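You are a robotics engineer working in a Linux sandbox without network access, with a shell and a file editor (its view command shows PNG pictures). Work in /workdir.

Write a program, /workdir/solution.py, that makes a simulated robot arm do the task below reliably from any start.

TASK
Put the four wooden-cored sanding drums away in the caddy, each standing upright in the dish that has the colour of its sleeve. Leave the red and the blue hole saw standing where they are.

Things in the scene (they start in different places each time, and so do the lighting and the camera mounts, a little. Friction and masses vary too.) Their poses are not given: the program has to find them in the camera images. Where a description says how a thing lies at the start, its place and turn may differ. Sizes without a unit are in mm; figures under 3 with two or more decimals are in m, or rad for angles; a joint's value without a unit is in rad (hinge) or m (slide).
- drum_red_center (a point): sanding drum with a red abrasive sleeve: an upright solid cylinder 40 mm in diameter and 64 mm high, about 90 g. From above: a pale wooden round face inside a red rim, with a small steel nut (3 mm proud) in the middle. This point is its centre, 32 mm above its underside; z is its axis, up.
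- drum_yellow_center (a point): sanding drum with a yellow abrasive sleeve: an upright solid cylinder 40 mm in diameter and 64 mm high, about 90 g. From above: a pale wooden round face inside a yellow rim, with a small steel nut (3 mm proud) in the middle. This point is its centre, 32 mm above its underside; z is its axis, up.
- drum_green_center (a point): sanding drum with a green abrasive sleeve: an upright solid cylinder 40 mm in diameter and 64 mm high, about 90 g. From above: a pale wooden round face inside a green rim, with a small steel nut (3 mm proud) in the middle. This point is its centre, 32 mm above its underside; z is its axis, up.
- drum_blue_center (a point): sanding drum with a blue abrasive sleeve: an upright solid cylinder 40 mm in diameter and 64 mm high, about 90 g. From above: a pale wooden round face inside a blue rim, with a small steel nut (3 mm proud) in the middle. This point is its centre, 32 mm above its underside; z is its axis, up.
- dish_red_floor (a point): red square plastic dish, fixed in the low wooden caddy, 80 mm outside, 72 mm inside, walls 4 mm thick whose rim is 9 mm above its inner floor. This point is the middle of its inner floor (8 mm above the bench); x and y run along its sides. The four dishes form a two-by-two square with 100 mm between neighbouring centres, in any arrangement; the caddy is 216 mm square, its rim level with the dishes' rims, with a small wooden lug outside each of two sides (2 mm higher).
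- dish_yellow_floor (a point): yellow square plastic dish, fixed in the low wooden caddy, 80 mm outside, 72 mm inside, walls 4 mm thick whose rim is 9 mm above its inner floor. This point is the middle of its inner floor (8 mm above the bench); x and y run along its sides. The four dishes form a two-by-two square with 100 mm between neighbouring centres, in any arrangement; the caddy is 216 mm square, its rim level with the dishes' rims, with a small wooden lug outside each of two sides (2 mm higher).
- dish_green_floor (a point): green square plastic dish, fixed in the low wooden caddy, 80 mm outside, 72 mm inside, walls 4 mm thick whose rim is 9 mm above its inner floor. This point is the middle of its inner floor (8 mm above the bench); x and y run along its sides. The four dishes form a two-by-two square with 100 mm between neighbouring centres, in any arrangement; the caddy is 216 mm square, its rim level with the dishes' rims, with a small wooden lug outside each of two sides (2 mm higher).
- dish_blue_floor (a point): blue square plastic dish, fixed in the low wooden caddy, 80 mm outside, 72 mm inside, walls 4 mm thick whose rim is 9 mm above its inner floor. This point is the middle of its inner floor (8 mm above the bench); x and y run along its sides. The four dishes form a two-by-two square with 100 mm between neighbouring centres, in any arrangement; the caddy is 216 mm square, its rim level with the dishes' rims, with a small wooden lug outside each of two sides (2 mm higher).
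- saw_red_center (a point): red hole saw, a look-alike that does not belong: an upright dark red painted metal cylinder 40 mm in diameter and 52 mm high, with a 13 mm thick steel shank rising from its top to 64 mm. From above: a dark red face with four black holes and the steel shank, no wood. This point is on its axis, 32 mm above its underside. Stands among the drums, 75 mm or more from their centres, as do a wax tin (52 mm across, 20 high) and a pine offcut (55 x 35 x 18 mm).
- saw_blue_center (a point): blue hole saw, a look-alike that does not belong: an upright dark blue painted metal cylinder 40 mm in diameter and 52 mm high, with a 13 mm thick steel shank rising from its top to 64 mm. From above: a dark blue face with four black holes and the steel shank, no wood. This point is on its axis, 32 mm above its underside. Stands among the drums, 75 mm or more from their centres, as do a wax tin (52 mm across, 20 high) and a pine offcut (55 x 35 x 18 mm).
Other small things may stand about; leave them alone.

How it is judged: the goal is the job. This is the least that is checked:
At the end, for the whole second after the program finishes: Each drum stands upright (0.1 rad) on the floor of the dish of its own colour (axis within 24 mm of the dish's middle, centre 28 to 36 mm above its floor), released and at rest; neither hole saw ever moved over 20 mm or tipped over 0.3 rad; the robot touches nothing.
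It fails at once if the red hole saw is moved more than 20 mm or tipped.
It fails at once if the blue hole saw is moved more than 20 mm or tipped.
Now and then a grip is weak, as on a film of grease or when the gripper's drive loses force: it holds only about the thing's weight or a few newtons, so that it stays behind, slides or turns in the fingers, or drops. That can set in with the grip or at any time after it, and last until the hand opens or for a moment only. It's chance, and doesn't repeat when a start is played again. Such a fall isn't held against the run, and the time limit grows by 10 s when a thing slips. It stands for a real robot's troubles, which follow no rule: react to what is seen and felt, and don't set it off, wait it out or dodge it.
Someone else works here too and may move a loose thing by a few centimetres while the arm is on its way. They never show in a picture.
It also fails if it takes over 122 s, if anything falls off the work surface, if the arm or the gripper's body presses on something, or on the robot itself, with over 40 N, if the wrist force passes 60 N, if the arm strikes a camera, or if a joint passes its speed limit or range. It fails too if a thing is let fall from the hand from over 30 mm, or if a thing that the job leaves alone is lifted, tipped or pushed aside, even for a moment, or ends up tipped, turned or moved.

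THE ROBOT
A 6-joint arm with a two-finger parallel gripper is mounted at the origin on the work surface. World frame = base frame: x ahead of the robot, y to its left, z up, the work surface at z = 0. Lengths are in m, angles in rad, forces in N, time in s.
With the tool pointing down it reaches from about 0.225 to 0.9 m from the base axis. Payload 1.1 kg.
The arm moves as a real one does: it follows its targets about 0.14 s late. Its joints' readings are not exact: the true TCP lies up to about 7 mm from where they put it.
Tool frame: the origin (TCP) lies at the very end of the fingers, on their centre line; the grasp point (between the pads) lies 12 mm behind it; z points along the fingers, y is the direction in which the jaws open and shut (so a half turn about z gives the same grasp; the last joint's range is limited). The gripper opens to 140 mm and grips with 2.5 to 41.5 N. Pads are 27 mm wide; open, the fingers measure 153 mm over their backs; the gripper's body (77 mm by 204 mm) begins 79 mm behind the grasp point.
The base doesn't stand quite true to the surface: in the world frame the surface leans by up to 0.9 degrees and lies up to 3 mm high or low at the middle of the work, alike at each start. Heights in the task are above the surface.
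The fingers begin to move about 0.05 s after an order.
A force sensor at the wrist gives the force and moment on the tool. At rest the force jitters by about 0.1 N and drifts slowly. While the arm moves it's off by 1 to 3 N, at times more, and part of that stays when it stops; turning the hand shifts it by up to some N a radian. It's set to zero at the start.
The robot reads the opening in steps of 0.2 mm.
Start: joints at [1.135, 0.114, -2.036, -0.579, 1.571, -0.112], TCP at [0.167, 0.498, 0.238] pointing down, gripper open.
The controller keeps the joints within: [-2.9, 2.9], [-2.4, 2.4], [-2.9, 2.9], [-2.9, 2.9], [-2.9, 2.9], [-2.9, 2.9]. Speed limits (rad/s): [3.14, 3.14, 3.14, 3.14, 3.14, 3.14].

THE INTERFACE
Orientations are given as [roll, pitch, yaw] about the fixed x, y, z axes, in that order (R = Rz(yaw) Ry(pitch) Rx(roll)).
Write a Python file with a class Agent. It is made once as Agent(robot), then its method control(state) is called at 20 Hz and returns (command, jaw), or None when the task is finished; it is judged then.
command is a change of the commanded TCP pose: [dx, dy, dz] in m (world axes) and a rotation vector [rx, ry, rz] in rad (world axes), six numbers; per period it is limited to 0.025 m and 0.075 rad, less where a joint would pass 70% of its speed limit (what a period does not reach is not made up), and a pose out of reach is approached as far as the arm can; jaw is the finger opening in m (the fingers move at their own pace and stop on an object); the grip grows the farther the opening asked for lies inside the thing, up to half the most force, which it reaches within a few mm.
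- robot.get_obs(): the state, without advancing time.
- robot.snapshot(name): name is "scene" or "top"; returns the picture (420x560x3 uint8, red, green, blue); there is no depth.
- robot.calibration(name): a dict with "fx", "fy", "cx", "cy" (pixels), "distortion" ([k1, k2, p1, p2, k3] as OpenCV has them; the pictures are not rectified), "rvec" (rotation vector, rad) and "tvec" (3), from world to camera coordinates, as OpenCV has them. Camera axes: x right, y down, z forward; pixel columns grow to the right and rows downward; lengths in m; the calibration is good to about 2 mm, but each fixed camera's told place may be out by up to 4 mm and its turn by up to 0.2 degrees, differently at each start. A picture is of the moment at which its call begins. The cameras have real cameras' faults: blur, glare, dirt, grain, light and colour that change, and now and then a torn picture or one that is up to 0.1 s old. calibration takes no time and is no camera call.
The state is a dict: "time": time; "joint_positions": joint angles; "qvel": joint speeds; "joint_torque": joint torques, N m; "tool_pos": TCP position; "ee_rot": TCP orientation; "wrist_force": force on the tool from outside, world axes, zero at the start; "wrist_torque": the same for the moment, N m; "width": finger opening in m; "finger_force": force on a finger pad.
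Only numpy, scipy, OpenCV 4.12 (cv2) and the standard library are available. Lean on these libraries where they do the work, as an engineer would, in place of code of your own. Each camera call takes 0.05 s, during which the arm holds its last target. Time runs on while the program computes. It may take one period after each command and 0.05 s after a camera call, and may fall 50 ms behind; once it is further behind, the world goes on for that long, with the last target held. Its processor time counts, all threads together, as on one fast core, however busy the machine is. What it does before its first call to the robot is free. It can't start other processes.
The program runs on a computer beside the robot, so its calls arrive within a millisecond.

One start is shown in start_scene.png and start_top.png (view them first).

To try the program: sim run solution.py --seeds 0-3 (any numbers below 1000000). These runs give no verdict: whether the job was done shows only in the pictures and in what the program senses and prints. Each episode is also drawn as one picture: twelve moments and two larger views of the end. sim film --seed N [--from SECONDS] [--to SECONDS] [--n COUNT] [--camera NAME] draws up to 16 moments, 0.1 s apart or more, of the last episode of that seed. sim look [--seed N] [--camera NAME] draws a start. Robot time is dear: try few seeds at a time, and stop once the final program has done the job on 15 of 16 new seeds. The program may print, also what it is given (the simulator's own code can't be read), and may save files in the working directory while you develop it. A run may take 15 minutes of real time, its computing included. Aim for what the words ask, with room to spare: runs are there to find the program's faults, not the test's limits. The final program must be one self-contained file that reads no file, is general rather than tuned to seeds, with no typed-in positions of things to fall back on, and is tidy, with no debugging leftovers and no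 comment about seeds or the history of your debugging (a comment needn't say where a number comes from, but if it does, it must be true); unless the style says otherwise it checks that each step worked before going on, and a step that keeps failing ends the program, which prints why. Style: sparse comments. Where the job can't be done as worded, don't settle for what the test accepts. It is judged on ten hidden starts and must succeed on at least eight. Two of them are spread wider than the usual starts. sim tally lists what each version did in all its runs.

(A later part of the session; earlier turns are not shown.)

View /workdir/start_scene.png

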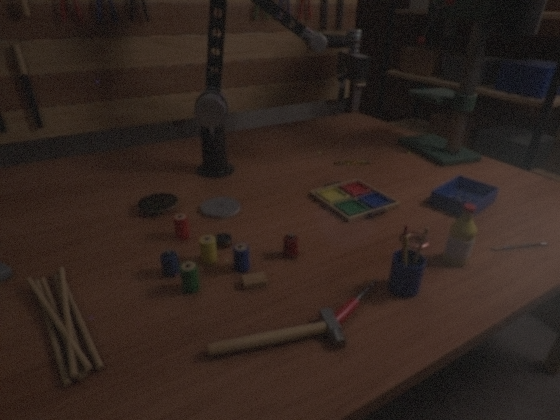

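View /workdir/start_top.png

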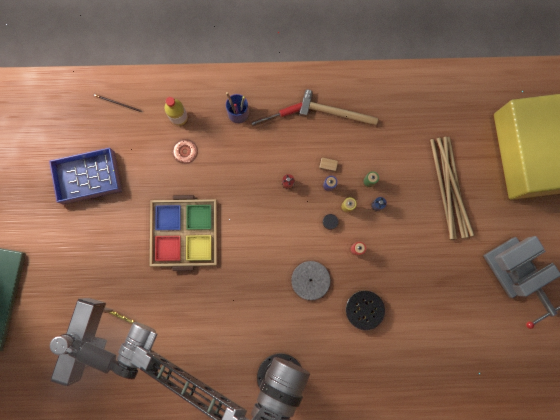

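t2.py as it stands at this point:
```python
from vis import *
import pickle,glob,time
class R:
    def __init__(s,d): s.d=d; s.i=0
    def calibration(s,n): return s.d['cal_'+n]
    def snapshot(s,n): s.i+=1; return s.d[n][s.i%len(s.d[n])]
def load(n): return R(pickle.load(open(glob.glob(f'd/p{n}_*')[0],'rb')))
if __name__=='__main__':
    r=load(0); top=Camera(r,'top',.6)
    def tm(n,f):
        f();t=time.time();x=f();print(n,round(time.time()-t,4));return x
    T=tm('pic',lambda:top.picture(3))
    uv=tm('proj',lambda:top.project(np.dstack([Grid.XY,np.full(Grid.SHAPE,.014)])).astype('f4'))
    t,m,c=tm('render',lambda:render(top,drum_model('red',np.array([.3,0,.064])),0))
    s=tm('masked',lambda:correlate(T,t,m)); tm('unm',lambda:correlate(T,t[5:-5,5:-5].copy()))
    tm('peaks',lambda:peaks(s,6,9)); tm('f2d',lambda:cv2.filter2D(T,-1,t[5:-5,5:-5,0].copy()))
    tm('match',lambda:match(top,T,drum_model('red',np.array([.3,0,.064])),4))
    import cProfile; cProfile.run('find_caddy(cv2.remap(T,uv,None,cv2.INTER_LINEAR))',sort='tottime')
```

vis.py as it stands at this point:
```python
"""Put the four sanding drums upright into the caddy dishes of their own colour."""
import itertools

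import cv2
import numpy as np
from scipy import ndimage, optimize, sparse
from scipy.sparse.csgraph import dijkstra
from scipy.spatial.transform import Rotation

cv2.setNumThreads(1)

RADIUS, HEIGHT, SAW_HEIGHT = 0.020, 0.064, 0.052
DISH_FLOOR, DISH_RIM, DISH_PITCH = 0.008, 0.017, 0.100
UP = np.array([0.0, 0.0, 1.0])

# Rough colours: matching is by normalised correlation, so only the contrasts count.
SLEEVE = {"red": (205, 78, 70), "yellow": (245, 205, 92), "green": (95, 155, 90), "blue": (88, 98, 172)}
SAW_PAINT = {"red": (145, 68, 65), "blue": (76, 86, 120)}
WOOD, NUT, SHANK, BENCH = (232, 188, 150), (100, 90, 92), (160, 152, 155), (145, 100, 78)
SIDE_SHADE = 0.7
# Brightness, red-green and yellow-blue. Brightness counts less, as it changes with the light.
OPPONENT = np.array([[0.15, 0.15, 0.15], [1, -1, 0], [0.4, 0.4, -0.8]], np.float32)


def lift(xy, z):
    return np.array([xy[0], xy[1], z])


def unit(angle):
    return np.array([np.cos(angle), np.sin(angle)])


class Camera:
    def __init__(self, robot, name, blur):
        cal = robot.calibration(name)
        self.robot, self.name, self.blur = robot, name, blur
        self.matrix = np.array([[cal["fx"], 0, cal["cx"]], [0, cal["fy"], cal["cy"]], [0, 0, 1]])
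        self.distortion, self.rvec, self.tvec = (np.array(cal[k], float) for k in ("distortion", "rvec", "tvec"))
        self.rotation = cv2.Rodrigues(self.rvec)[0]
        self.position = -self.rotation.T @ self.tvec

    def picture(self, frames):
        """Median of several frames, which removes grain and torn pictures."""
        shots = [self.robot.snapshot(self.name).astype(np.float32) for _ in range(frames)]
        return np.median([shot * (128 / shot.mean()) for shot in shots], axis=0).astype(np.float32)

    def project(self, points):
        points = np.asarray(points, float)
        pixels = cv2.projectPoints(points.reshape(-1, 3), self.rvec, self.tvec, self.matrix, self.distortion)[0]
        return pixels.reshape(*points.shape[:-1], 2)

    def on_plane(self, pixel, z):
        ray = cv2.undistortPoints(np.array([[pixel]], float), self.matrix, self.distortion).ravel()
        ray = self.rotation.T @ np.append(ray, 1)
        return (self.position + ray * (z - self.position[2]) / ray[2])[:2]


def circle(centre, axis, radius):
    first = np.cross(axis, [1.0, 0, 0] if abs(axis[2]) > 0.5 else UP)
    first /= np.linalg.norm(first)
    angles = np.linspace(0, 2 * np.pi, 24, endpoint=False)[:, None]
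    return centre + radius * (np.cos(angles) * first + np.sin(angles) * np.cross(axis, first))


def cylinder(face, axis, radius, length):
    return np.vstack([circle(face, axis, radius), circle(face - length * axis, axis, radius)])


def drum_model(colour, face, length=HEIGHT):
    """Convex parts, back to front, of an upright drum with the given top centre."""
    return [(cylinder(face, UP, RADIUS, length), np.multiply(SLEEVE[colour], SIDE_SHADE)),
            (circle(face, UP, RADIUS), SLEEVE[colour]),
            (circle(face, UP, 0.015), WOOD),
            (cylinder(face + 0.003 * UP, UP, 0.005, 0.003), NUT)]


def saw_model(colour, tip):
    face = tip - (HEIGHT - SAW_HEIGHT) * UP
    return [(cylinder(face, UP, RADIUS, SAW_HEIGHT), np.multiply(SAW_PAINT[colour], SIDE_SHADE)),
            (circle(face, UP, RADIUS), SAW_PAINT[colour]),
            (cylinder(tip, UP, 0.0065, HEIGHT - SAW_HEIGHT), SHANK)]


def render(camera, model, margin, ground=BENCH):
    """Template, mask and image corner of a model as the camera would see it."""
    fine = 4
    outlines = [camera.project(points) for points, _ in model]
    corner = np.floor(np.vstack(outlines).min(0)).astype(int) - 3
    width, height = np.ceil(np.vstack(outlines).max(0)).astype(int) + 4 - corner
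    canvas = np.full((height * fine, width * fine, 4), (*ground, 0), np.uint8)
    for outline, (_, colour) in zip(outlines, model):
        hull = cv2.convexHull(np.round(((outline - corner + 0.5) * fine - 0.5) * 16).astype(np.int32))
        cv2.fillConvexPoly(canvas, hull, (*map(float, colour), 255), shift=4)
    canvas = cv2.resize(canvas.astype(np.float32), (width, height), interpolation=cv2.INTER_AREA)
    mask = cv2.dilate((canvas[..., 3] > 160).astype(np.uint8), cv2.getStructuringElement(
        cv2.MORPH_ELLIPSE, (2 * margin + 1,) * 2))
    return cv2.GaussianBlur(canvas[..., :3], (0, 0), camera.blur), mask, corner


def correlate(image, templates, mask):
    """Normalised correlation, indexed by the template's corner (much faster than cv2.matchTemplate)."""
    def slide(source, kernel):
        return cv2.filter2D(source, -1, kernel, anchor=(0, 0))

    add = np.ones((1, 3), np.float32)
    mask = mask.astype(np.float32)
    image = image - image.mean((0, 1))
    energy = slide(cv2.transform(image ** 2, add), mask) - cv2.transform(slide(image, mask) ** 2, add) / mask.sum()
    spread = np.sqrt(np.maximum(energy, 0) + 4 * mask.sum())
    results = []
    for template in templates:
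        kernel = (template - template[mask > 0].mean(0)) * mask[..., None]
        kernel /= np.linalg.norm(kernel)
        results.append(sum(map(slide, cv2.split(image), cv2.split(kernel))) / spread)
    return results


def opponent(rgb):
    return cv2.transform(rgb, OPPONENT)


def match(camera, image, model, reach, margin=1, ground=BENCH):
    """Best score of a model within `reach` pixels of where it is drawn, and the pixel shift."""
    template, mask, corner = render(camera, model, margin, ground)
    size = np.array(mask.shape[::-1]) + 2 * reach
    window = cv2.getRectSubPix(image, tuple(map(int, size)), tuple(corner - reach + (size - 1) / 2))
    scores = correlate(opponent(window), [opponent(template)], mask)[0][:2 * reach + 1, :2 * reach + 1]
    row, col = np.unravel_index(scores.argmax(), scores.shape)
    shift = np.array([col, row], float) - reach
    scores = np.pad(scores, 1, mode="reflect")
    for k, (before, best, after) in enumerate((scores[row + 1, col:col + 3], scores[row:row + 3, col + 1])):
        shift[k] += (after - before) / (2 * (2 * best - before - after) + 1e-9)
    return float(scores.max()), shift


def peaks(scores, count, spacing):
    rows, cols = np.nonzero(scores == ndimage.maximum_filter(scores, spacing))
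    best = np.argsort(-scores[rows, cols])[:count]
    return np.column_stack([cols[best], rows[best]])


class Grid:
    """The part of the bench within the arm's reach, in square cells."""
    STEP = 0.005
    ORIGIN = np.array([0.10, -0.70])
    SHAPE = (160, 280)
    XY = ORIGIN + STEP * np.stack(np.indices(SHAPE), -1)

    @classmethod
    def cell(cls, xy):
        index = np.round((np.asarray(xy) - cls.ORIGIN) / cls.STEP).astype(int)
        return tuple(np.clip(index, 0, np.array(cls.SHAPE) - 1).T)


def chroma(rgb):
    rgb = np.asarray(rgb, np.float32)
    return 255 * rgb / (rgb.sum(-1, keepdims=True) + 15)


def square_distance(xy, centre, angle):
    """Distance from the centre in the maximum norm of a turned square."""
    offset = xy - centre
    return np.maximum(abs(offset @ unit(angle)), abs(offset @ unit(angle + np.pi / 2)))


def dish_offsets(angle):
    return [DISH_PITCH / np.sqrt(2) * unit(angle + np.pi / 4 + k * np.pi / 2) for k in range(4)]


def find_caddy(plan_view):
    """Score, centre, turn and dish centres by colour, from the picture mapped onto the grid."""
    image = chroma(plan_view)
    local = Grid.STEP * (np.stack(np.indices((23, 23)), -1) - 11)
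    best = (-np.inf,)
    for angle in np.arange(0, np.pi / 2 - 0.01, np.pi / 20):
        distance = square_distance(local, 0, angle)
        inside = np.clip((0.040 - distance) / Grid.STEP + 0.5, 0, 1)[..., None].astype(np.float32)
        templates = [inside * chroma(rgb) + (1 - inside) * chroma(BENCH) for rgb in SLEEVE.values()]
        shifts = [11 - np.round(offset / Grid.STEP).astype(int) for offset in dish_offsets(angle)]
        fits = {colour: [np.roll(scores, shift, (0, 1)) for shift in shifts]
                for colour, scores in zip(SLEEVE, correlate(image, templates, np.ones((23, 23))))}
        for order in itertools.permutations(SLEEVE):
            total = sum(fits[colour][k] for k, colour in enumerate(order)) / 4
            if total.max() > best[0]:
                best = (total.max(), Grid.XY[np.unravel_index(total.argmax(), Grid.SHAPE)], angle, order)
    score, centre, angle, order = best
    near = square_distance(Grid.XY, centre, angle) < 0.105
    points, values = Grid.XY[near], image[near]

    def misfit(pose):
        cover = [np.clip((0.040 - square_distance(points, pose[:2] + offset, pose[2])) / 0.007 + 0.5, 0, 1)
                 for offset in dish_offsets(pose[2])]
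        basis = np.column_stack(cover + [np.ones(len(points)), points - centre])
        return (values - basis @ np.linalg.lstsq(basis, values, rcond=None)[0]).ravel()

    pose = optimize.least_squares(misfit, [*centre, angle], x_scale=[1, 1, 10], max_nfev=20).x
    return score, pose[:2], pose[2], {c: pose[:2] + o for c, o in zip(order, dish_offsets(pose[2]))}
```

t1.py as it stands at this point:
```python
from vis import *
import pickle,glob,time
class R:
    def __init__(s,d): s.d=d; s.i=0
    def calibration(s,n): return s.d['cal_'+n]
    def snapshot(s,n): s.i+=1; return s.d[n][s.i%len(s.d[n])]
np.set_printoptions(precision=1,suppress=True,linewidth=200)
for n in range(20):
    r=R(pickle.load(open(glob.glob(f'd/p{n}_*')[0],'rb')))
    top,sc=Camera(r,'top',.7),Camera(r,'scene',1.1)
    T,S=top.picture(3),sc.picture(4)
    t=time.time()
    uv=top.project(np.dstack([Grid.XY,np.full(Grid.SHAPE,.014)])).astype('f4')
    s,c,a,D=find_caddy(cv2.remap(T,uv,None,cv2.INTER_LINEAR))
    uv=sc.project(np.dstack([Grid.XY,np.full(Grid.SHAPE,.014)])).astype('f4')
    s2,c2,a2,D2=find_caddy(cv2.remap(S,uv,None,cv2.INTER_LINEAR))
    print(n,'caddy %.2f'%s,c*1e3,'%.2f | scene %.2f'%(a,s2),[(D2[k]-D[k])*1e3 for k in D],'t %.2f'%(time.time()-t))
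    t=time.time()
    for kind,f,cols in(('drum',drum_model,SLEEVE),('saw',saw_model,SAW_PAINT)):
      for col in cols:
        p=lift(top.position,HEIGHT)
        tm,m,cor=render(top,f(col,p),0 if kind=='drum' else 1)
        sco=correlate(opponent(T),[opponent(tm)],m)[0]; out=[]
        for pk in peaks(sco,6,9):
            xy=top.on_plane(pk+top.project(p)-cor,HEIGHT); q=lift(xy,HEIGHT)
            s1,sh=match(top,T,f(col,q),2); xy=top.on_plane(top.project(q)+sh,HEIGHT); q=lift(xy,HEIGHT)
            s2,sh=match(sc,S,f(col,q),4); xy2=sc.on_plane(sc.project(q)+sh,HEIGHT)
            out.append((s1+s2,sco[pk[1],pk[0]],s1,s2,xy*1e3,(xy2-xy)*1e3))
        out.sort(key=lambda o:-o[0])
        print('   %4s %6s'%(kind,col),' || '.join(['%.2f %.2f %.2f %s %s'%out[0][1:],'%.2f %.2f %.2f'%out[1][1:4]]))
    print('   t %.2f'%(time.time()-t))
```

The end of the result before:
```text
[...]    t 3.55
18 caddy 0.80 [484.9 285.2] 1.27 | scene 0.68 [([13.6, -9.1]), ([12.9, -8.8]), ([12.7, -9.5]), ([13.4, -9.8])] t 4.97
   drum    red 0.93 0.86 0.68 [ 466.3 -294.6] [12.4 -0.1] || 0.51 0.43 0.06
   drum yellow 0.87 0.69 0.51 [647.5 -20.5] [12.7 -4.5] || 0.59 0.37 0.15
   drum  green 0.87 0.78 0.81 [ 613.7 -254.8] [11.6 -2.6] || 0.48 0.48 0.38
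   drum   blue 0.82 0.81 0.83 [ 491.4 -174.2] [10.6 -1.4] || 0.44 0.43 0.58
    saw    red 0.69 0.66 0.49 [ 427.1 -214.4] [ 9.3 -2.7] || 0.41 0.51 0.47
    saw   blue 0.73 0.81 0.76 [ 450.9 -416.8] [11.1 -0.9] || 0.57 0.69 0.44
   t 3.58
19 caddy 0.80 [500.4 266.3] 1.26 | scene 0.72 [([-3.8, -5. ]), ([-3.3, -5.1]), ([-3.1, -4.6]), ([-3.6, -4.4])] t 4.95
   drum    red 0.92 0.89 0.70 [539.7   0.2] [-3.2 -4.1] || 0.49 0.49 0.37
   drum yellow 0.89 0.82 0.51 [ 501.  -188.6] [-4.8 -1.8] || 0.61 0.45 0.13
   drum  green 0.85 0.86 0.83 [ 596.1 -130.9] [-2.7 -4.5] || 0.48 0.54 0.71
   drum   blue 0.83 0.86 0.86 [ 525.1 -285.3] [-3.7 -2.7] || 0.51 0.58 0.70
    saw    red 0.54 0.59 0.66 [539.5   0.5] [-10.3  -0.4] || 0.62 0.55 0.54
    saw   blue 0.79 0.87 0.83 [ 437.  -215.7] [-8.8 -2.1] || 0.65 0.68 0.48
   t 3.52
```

```bash
cd /workdir; python - <<'E'
s=open('vis.py').read()
a=s.index('def correlate'); b=s.index('def opponent')
s=s[:a]+'''def correlate(image, templates, mask):
    """Normalised correlation, indexed by the template's corner (much faster than cv2.matchTemplate)."""
    size = [fft.next_fast_len(n, real=True) for n in image.shape[:2]]

    def forward(planes):
        return fft.rfft2(np.ascontiguousarray(planes, np.float32), size)

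    def back(spectrum):
        return fft.irfft2(spectrum, size)[..., :image.shape[0], :image.shape[1]]

    planes = np.stack([plane - plane.mean() for plane in cv2.split(image)])
    spectra, window, area = forward(planes), forward(mask).conj(), float(mask.sum())
    energy = back(forward((planes ** 2).sum(0)) * window) - (back(spectra * window) ** 2).sum(0) / area
    spread = np.sqrt(np.maximum(energy, 0) + 4 * area)
    results = []
    for template in templates:
        kernel = (template - template[mask > 0].mean(0)).transpose(2, 0, 1) * mask
        results.append(back((spectra * forward(kernel / np.linalg.norm(kernel)).conj()).sum(0)) / spread)
    return results


'''+s[b:]
s=s.replace("import ndimage,","import fft, ndimage,")
open('vis.py','w').write(s)
E
OMP_NUM_THREADS=1 python t1.py 2>&1| head -16| sed 's/array//g'
```

```text
0 caddy 0.86 [457.7 201. ] 0.06 | scene 0.77 [([ 6.2, -3.3]), ([ 6.2, -2.5]), ([ 5.4, -2.5]), ([ 5.4, -3.3])] t 0.34
   drum    red 0.92 0.90 0.78 [ 573.3 -249.8] [6.  1.3] || 0.44 0.25 0.25
   drum yellow 0.89 0.82 0.65 [ 572.3 -383.7] [6.4 2.8] || 0.62 0.41 0.21
   drum  green 0.92 0.88 0.66 [ 480.5 -138.7] [4.7 2.7] || 0.56 0.54 0.68
   drum   blue 0.90 0.83 0.86 [523.1 -14.1] [4.6 0.1] || 0.54 0.55 0.60
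    saw    red 0.67 0.71 0.64 [526.1 -83.8] [3.3 1.4] || 0.53 0.35 0.24
    saw   blue 0.76 0.85 0.63 [ 551.4 -180.2] [4.6 2. ] || 0.56 0.46 0.47
   t 0.41
1 caddy 0.82 [509.5 284. ] 0.31 | scene 0.74 [([ 11.6, -15.7]), ([ 11.5, -15.2]), ([ 11. , -15.4]), ([ 11.2, -15.8])] t 0.36
   drum    red 0.96 0.93 0.69 [ 533.6 -125.4] [ 16.2 -13. ] || 0.52 0.44 0.48
   drum yellow 0.90 0.87 0.67 [ 412.4 -127. ] [13.7 -9.7] || 0.70 0.46 0.13
   drum  green 0.84 0.80 0.81 [515.5 -23.4] [  8.1 -11.7] || 0.48 0.50 0.63
   drum   blue 0.93 0.80 0.86 [585.   -5.2] [ 11.9 -12.1] || 0.53 0.55 0.64
    saw    red 0.71 0.71 0.36 [ 412.  -332.4] [ 17.3 -11. ] || 0.50 0.56 0.41
    saw   blue 0.78 0.77 0.75 [ 513.6 -434.1] [12.4 -9.6] || 0.61 0.67 0.32
   t 0.48
```

```bash
cd /workdir; cat > body.py <<'E'


def find_clutter(plan_view):
    """Cells that look like something other than bare bench or a shadow on it."""
    view = cv2.GaussianBlur(plan_view, (0, 0), 0.8)
    bench = cv2.medianBlur(np.clip(view * 0.7, 0, 255).astype(np.uint8), 41).astype(np.float32) / 0.7
    brightness = (view.sum(-1) + 1) / (bench.sum(-1) + 1)
    tint = np.linalg.norm(chroma(view) - chroma(bench), axis=-1)
    return ndimage.binary_opening((tint > 12) | (brightness > 1.22) | (brightness < 0.55), np.ones((2, 2)))


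class Failure(Exception):
    """The job cannot be finished."""


class World:
    """What the cameras know. Positions are as the top camera sees them."""

    def __init__(self, robot):
        self.top, self.side = Camera(robot, "top", 0.7), Camera(robot, "scene", 1.1)
        self.plan_pixels = self.top.project(np.dstack([Grid.XY, np.full(Grid.SHAPE, 0.014)])).astype(np.float32)
        self.dishes, self.drums, self.saws = {}, {}, {}
        self.side_error = np.zeros(2)
        self.side_errors = {}

    def in_caddy(self, xy, margin=0.0):
        return square_distance(xy, self.caddy_centre, self.caddy_angle) < 0.108 + margin

    def floor(self, xy):
        return DISH_FLOOR if self.in_caddy(xy) else 0.0

    def miss(self, colour):
        """How far a drum stands from the middle of its dish, along the dish's sides."""
        return square_distance(self.drums[colour], self.dishes[colour], self.caddy_angle)

    def survey(self):
        top, side = self.top.picture(3), self.side.picture(3)
        plan_view = cv2.remap(top, self.plan_pixels, None, cv2.INTER_LINEAR)
        if not self.dishes:
            score, self.caddy_centre, self.caddy_angle, dishes = find_caddy(plan_view)
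            if score < 0.5:
                return
            self.dishes = dishes
        self.plan_view = plan_view
        self.clutter = find_clutter(plan_view) & ~self.in_caddy(Grid.XY, 0.03)
        self.drums = {}
        found = sorted(self.candidates(top, side, drum_model, SLEEVE), key=lambda c: -c[0])
        for score, colour, xy, side_error in found:
            if score > 0.55 and colour not in self.drums and self.vacant(xy, self.drums):
                self.drums[colour], self.side_errors[colour] = xy, side_error
        if self.drums:
            self.side_error = np.median([self.side_errors[c] for c in self.drums], axis=0)
        saws = {}
        for score, colour, xy, _ in sorted(self.candidates(top, side, saw_model, SAW_PAINT), key=lambda c: -c[0]):
            if (score > 0.4 and colour not in saws and self.vacant(xy, self.drums) and self.vacant(xy, saws)
                    and not self.in_caddy(xy)):
                saws[colour] = xy
        self.saws.update(saws)

    @staticmethod
    def vacant(xy, things):
        return all(np.linalg.norm(xy - other) > 0.03 for other in things.values())

    def candidates(self, top, side, model, colours):
        """Score, colour, place and side camera's disagreement for each likely upright cylinder."""
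        low = np.maximum(self.plan_pixels.min((0, 1)), 0).astype(int)
        high = self.plan_pixels.max((0, 1)).astype(int)
        below = lift(self.top.position, HEIGHT)
        drawn = [render(self.top, model(colour, below), int(model is saw_model)) for colour in colours]
        _, mask, corner = drawn[0]
        maps = correlate(opponent(top[low[1]:high[1], low[0]:high[0]]), [opponent(d[0]) for d in drawn], mask)
        for colour, scores in zip(colours, maps):
            for peak in peaks(scores[:-len(mask), :-len(mask)], 4, 9):
                pixel = low + peak + self.top.project(below) - corner
                z = HEIGHT + self.floor(self.top.on_plane(pixel, HEIGHT))
                xy = self.top.on_plane(pixel, z)
                top_score, xy = self.locate(self.top, top, model, colour, lift(xy, z), 2)
                side_score, side_xy = self.locate(self.side, side, model, colour, lift(xy + self.side_error, z), 7)
                score = 0.45 * scores[peak[1], peak[0]] + 0.3 * top_score + 0.25 * side_score
                yield score, colour, xy, side_xy - xy

    def locate(self, camera, image, model, colour, face, reach):
        margin = 0 if self.in_caddy(face[:2]) and camera is self.top else 1
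        score, shift = match(camera, image, model(colour, face), reach, margin)
        return score, camera.on_plane(camera.project(face) + shift, face[2])

    def recheck(self, colour):
        """Where the side camera now sees a standing drum, or None."""
        xy, error = self.drums[colour], self.side_errors[colour]
        face = lift(xy + error, HEIGHT + self.floor(xy))
        score, seen = self.locate(self.side, self.side.picture(3), drum_model, colour, face, 24)
        print('   recheck', colour, round(score, 2), (seen - error - xy) * 1e3)  # DBG
        return seen - error if score > 0.4 else None

    def held_shift(self, colour, face):
        """Score, and how far right of and below `face` the side camera sees a held drum."""
        face = face + lift(self.side_error, 0)
        score, shift = match(self.side, self.side.picture(1), drum_model(colour, face), 10, 0)
        across = lift(unit(self.facing(face[:2]) + np.pi / 2), 0)
        steps = self.side.project([face + 0.01 * across, face - 0.01 * UP]) - self.side.project(face)
        return score, *np.linalg.solve(steps.T / 0.01, shift)

    def facing(self, xy):
        """The hand's yaw at which the side camera looks through between the fingers."""
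        return np.arctan2(*(self.side.position[:2] - xy)[::-1])

    def standing(self, but):
        return np.array([xy for c, xy in self.drums.items() if c != but] + list(self.saws.values())).reshape(-1, 2)

    def grasp_yaw(self, colour):
        """The yaw that keeps the open fingers and the gripper's body farthest from other things."""
        xy, others = self.drums[colour], self.standing(colour)
        unknown = self.clutter & (distance_to(Grid.XY, np.vstack([others, xy])) > 0.045)
        finger = np.array([(x, y) for x in (-0.0135, 0, 0.0135) for y in np.array([-1, 1]) * (OPEN / 2 + 0.007)])
        body = np.array([(x, y) for x in (-0.04, 0, 0.04) for y in (-0.11, -0.09, 0.09, 0.11)])

        def merit(turn):
            yaw = self.facing(xy) + turn
            axes = np.array([unit(yaw), unit(yaw + np.pi / 2)])
            gap = distance_to(xy + finger @ axes, others).min() - RADIUS
            return (min(gap, 0.032) - 0.004 * abs(turn) - 0.012 * unknown[Grid.cell(xy + finger @ axes)].mean()
                    - 0.012 * unknown[Grid.cell(xy + body @ axes)].mean())

        return self.facing(xy) + max(np.linspace(-np.pi / 2, np.pi / 2, 37), key=merit)

    def route(self, colour, start, goal):
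        """A smooth way for a drum carried low, and its least distance from the axes of standing things."""
        others = self.standing(colour)
        distance = distance_to(Grid.XY, others)
        low_things = self.clutter & (distance_to(Grid.XY, np.vstack([others, start])) > 0.04)
        low_distance = ndimage.distance_transform_edt(~low_things) * Grid.STEP
        reach = np.linalg.norm(Grid.XY, axis=-1)
        cost = (1 + 6 * np.clip((0.105 - distance) / 0.04, 0, None) ** 2 + 200 * (distance < PASSING)
                + 4 * np.clip((0.05 - low_distance) / 0.025, 0, 2) + 1.5 * self.in_caddy(Grid.XY, 0.02)
                + 500 * ((reach < 0.28) | (reach > 0.82)))
        index = np.arange(cost.size).reshape(Grid.SHAPE)
        tails, heads, weights = [], [], []
        for step in ((0, 1), (1, 0), (1, 1), (1, -1), (1, 2), (2, 1), (1, -2), (2, -1)):
            tail = index[2:-2, 2:-2].ravel()
            head = tail + step[0] * Grid.SHAPE[1] + step[1]
            tails.append(tail), heads.append(head)
            weights.append((cost.flat[tail] + cost.flat[head]) * np.hypot(*step))
        graph = sparse.csr_matrix((np.hstack(weights), (np.hstack(tails), np.hstack(heads))), (cost.size,) * 2)
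        previous = dijkstra(graph, False, index[Grid.cell(goal)], return_predecessors=True)[1]
        nodes = [index[Grid.cell(start)]]
        while previous[nodes[-1]] >= 0:
            nodes.append(previous[nodes[-1]])
        inner = Grid.XY.reshape(-1, 2)[nodes[1:-1]]
        path = np.vstack([start, ndimage.gaussian_filter1d(np.vstack([start, inner, goal]), 1.2, 0, mode="nearest"), goal])
        return path, distance_to(path, others).min()


def distance_to(xy, things):
    distance = np.ones(xy.shape[:-1])
    for thing in things:
        distance = np.minimum(distance, np.hypot(xy[..., 0] - thing[0], xy[..., 1] - thing[1]))
    return distance


def pointing_down(yaw):
    return Rotation.from_euler("xyz", [np.pi, 0, yaw])


class Arm:
    """Motions, as generators that yield one command per period."""

    def __init__(self, robot):
        self.robot = robot
        self.jaw = OPEN
        self.sense(robot.get_obs())
        self.target, self.target_rotation = self.position.copy(), self.rotation

    def sense(self, state):
        self.state = state
        self.position = np.array(state["tool_pos"])
        self.rotation = Rotation.from_euler("xyz", state["ee_rot"])
        self.force = np.array(state["wrist_force"])

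    def step(self, position, rotation):
        shift = position - self.target
        turn = (rotation * self.target_rotation.inv()).as_rotvec()
        shift *= min(1, 0.0249 / (np.linalg.norm(shift) + 1e-12))
        turn *= min(1, 0.0749 / (np.linalg.norm(turn) + 1e-12))
        self.target = self.target + shift
        self.target_rotation = Rotation.from_rotvec(turn) * self.target_rotation
        return np.concatenate([shift, turn]), self.jaw

    def wait(self, seconds):
        for _ in range(round(seconds / PERIOD)):
            yield self.step(self.target, self.target_rotation)

    def move(self, path, rotation=None, speed=0.4, stop=None, settle=0.25):
        """Follow waypoints. Returns False if `stop()` ended the motion early."""
        path = np.vstack([self.target, path])
        along = np.append(0, np.cumsum(np.linalg.norm(np.diff(path, axis=0), axis=1)))
        first = self.target_rotation
        turn = np.zeros(3) if rotation is None else (rotation * first.inv()).as_rotvec()
        steps = int(max(along[-1] / speed, np.linalg.norm(turn) / TURN_SPEED) / PERIOD) + 1
        ramp = np.hanning(int(np.clip(speed / ACCELERATION / PERIOD, 1, 10)) + 2)[1:-1]
        rate = np.convolve(np.ones(steps), ramp)
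        for share in np.append(np.cumsum(rate) / rate.sum(), np.ones(round(settle / PERIOD))):
            position = np.array([np.interp(share * along[-1], along, column) for column in path.T])
            yield self.step(position, Rotation.from_rotvec(share * turn) * first)
            if stop and stop():
                return False
        return True

    def resync(self):
        """At rest, adopt the measured pose if the controller has dropped part of a command."""
        if np.linalg.norm(self.target - self.position) > 0.004:
            print('   RESYNC', (self.target - self.position) * 1e3)  # DBG
            self.target = self.position.copy()
        if (self.target_rotation * self.rotation.inv()).magnitude() > 0.03:
            print('   RESYNC rot')  # DBG
            self.target_rotation = self.rotation

    def swing(self, goal, rotation):
        """Travel about the base."""
        share = np.linspace(0, 1, 20)[1:, None]
        ends = [np.array([np.hypot(*p[:2]), np.arctan2(p[1], p[0]), p[2]]) for p in (self.target, goal)]
        radius, angle, z = (ends[0] + share * (ends[1] - ends[0])).T
        yield from self.move(np.column_stack([radius * np.cos(angle), radius * np.sin(angle), z]), rotation,
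                             settle=0.35)

    def lower(self, z, speed, limit):
        """Go down to z. Returns the height at which something was met on the way, or None."""
        rest = self.force[2]
        if (yield from self.move(lift(self.target, z), speed=speed, stop=lambda: self.force[2] - rest > limit)):
            return None
        met = self.position[2]
        yield self.step(lift(self.target, met + 0.0005), self.target_rotation)
        yield from self.wait(0.2)
        return met

    def fingers(self, opening):
        self.jaw = opening
        yield from self.wait(0.15)
        for _ in range(40):
            before = self.state["width"]
            yield from self.wait(PERIOD)
            if abs(self.state["width"] - before) < 0.0003:
                break

    def holding(self):
        return abs(self.state["width"] - 2 * RADIUS) < 0.005


class Agent:
    def __init__(self, robot):
        self.arm, self.world = Arm(robot), World(robot)
        self.lookout = self.arm.position.copy()
        self.bias = np.zeros(2)
        self.program = self.run()

    def control(self, state):
        self.arm.sense(state)
        try:
            return next(self.program, None)
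        except Failure as failure:
            print(f"Stopped: {failure}")
            return None

    def run(self):
        world = self.world
        tries = dict.fromkeys(SLEEVE, 0)
        while True:
            world.survey()
            print('t %.1f' % self.arm.state['time'], {c: (xy * 1e3, round(world.miss(c) * 1e3, 1)) for c, xy in world.drums.items()}, {c: xy * 1e3 for c, xy in world.saws.items()}, world.side_error * 1e3)  # DBG
            todo = [c for c in world.drums if world.miss(c) > 0.016]
            if not todo:
                break
            colour, path, gap = self.choose(todo)
            tries[colour] += 1
            if tries[colour] > 4:
                raise Failure(f"the {colour} drum")
            if (yield from self.pick(colour)):
                yield from self.deliver(colour)
            yield from self.withdraw()
        print("done", len(world.drums))

    def choose(self, todo):
        """Far dishes first, so that the way to them stays free."""
        world = self.world
        source = np.mean([world.drums[c] for c in todo], axis=0)
        options = []
        for colour in sorted(todo, key=lambda c: -np.linalg.norm(world.dishes[c] - source)):
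            options.append((colour, *world.route(colour, world.drums[colour], world.dishes[colour])))
            if options[-1][2] > PASSING:
                return options[-1]
        return options[0]

    def pick(self, colour):
        arm, world = self.arm, self.world
        arm.jaw = OPEN
        for _ in range(4):
            xy = world.drums[colour]
            yaw = world.grasp_yaw(colour)
            yield from arm.swing(lift(xy + self.bias, HOVER + world.floor(xy)), pointing_down(yaw))
            arm.resync()
            seen = world.recheck(colour)
            if seen is None:
                return False
            if np.linalg.norm(seen - xy) < 0.006:
                break
            world.drums[colour] = seen
        else:
            return False
        print('   pick', colour, 'yaw %.2f face %.2f' % (yaw, world.facing(xy)), (arm.position - arm.target) * 1e3)  # DBG
        if (yield from arm.lower(GRASP + world.floor(xy), 0.06, 6)) is not None:
            print(f"The fingers met something on the way down to the {colour} drum.")
            return False
        world.recheck(colour)  # DBG
        yield from arm.fingers(SQUEEZE)
        world.recheck(colour)  # DBG
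        print('   grasp', arm.position * 1e3, arm.state['width'], arm.state['finger_force'], arm.force)  # DBG
        return arm.holding()

    def deliver(self, colour):
        arm, world = self.arm, self.world
        start, goal = world.drums[colour], world.dishes[colour]
        path, gap = world.route(colour, start, goal)
        z = GRASP + (CARRY if gap > PASSING - 0.003 else HEIGHT + 0.02)
        print('   gap', gap)  # DBG
        count = itertools.count()

        def lost():
            if next(count) % 4 == 0:
                s = world.held_shift(colour, lift(arm.position[:2] - self.bias, arm.position[2] + HEIGHT - GRASP))
                print('     %.2f held %.2f' % (arm.state['time'], s[0]), np.array(s[1:]) * 1e3, arm.position * 1e3, '%.4f %.1f' % (arm.state['width'], arm.state['finger_force']), arm.force)  # DBG
            return not arm.holding()

        if not (yield from arm.move(lift(arm.target, z), speed=0.08, stop=lost, settle=0)):
            return
        if not (yield from arm.move(arm.target, pointing_down(world.facing(start)), stop=lost)):
            return
        path = np.column_stack([path + self.bias, np.full(len(path), z)])
        if not (yield from arm.move(path, pointing_down(world.facing(goal)), 0.18, lost)):
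            return
        yield from arm.move(lift(arm.target, GRASP + DISH_RIM + 0.008), speed=0.08)
        met = yield from arm.lower(GRASP + DISH_FLOOR - 0.012, 0.02, 3)
        print('   touch', met, arm.position * 1e3, arm.force, 'from', start * 1e3, 'dish', goal * 1e3)  # DBG

    def withdraw(self):
        arm = self.arm
        yield from arm.fingers(OPEN)
        yield from arm.move(lift(arm.target, HOVER + 0.02), speed=0.15, settle=0)
        yield from arm.swing(self.lookout, pointing_down(0.3))
        arm.resync()
E
python - <<'E'
s=open('vis.py').read()
s=s.replace("\n# Rough colours","""
PERIOD, TURN_SPEED, ACCELERATION = 0.05, 1.2, 0.8
OPEN, SQUEEZE = 0.070, 0.028
GRASP = 0.032  # fingertips above a held drum's underside
HOVER = 0.105  # fingertips above the bench before going down
CARRY = 0.032  # underside of a carried drum above the bench
PASSING = 0.064  # least distance between the axes of a carried drum and a standing thing

# Rough colours""")
open('solution.py','w').write(s+open('body.py').read())
E
cat > wrap.txt <<'E'


import pickle, os
np.set_printoptions(precision=1, suppress=True, linewidth=250)
_A = Agent
class _R:
    def __init__(s, r): s.r = r; s.shots = []
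    def get_obs(s): return s.r.get_obs()
    def calibration(s, n): return s.r.calibration(n)
    def snapshot(s, n):
        st = s.r.get_obs(); im = s.r.snapshot(n); s.shots.append((n, st, im)); return im
class Agent:
    def __init__(s, r):
        s.r = _R(r); s.a = _A(s.r); s.log = []; s.saved = False
    def control(s, st):
        try:
            out = s.a.control(st)
        except Exception:
            import traceback; print(traceback.format_exc()); out = None
        s.log.append((st, s.a.arm.target.copy()))
        if out is None or (st['time'] > 120 and not s.saved):
            s.saved = True
            name = 'r/%d.pkl' % int(s.r.shots[0][2].sum()); print('saved', name)
            pickle.dump(dict(shots=s.r.shots, log=s.log, cal_top=s.r.calibration('top'), cal_scene=s.r.calibration('scene')), open(name, 'wb'))
        return out
E
mkdir -p r; cat > go.sh <<'E'
cat solution.py wrap.txt > dev.py; sim run dev.py --seeds $1
E
cat > t5.py <<'E'
from t2 import load
from solution import *
import time
o=[]
for n in range(20):
    w=World(load(n)); t=time.process_time(); w.survey(); t1=time.process_time();w.survey(); t2=time.process_time()
    im=np.clip(w.plan_view,0,255).astype('u1'); im[w.clutter]=im[w.clutter]*.5+(0,127,127); im=cv2.resize(im,None,fx=2,fy=2)
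    P=lambda xy:((xy-Grid.ORIGIN)/Grid.STEP*2+.5)[...,::-1].astype('i4')
    g=[]
    for c,xy in w.drums.items():
        p,gap=w.route(c,xy,w.dishes[c]); g.append(round(gap*1e3)); cv2.polylines(im,[P(p)],False,SLEEVE[c],1)
        u=unit(w.grasp_yaw(c)+np.pi/2)*.042; cv2.polylines(im,[P(np.array([xy-u,xy+u]))],False,(255,255,255),1)
    for xy in w.saws.values(): cv2.circle(im,P(xy),10,(0,0,0))
    print(n,len(w.drums),len(w.saws),g,'%.2f %.2f %.2f'%(t1-t,t2-t1,(time.process_time()-t2)/4))
    o.append(im[::-1,::-1,::-1][:,40:530])
cv2.imwrite('T.png',np.vstack([np.hstack(o[i:i+4]) for i in range(0,20,4)]))
E
OMP_NUM_THREADS=1 python t5.py
```

View /workdir/T.png

```text
0 4 2 [73, 70, 71, 89] 0.58 0.31 0.06
1 4 2 [102, 72, 102, 72] 0.62 0.39 0.06
2 4 2 [83, 101, 105, 83] 0.46 0.31 0.05
3 4 2 [114, 103, 103, 227] 0.59 0.31 0.05
4 4 2 [93, 195, 92, 132] 0.45 0.30 0.05
5 4 2 [112, 66, 72, 81] 0.45 0.31 0.05
6 4 2 [78, 78, 103, 102] 0.45 0.34 0.05
7 4 2 [110, 103, 81, 102] 0.44 0.30 0.05
8 4 2 [100, 79, 75, 102] 0.44 0.30 0.05
9 4 2 [193, 76, 76, 156] 0.45 0.33 0.05
10 4 2 [183, 100, 101, 102] 0.45 0.31 0.05
11 4 2 [98, 98, 123, 78] 0.44 0.30 0.05
12 4 2 [96, 96, 101, 101] 0.48 0.32 0.05
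13 4 2 [79, 92, 71, 102] 0.48 0.32 0.05
14 4 2 [82, 164, 85, 96] 0.54 0.31 0.05
15 4 2 [77, 143, 86, 77] 0.45 0.31 0.05
16 4 2 [90, 77, 80, 81] 0.45 0.31 0.05
17 4 2 [83, 70, 97, 83] 0.45 0.30 0.05
18 4 2 [89, 103, 76, 209] 0.44 0.30 0.05
19 4 2 [143, 100, 105, 70] 0.48 0.32 0.05
```

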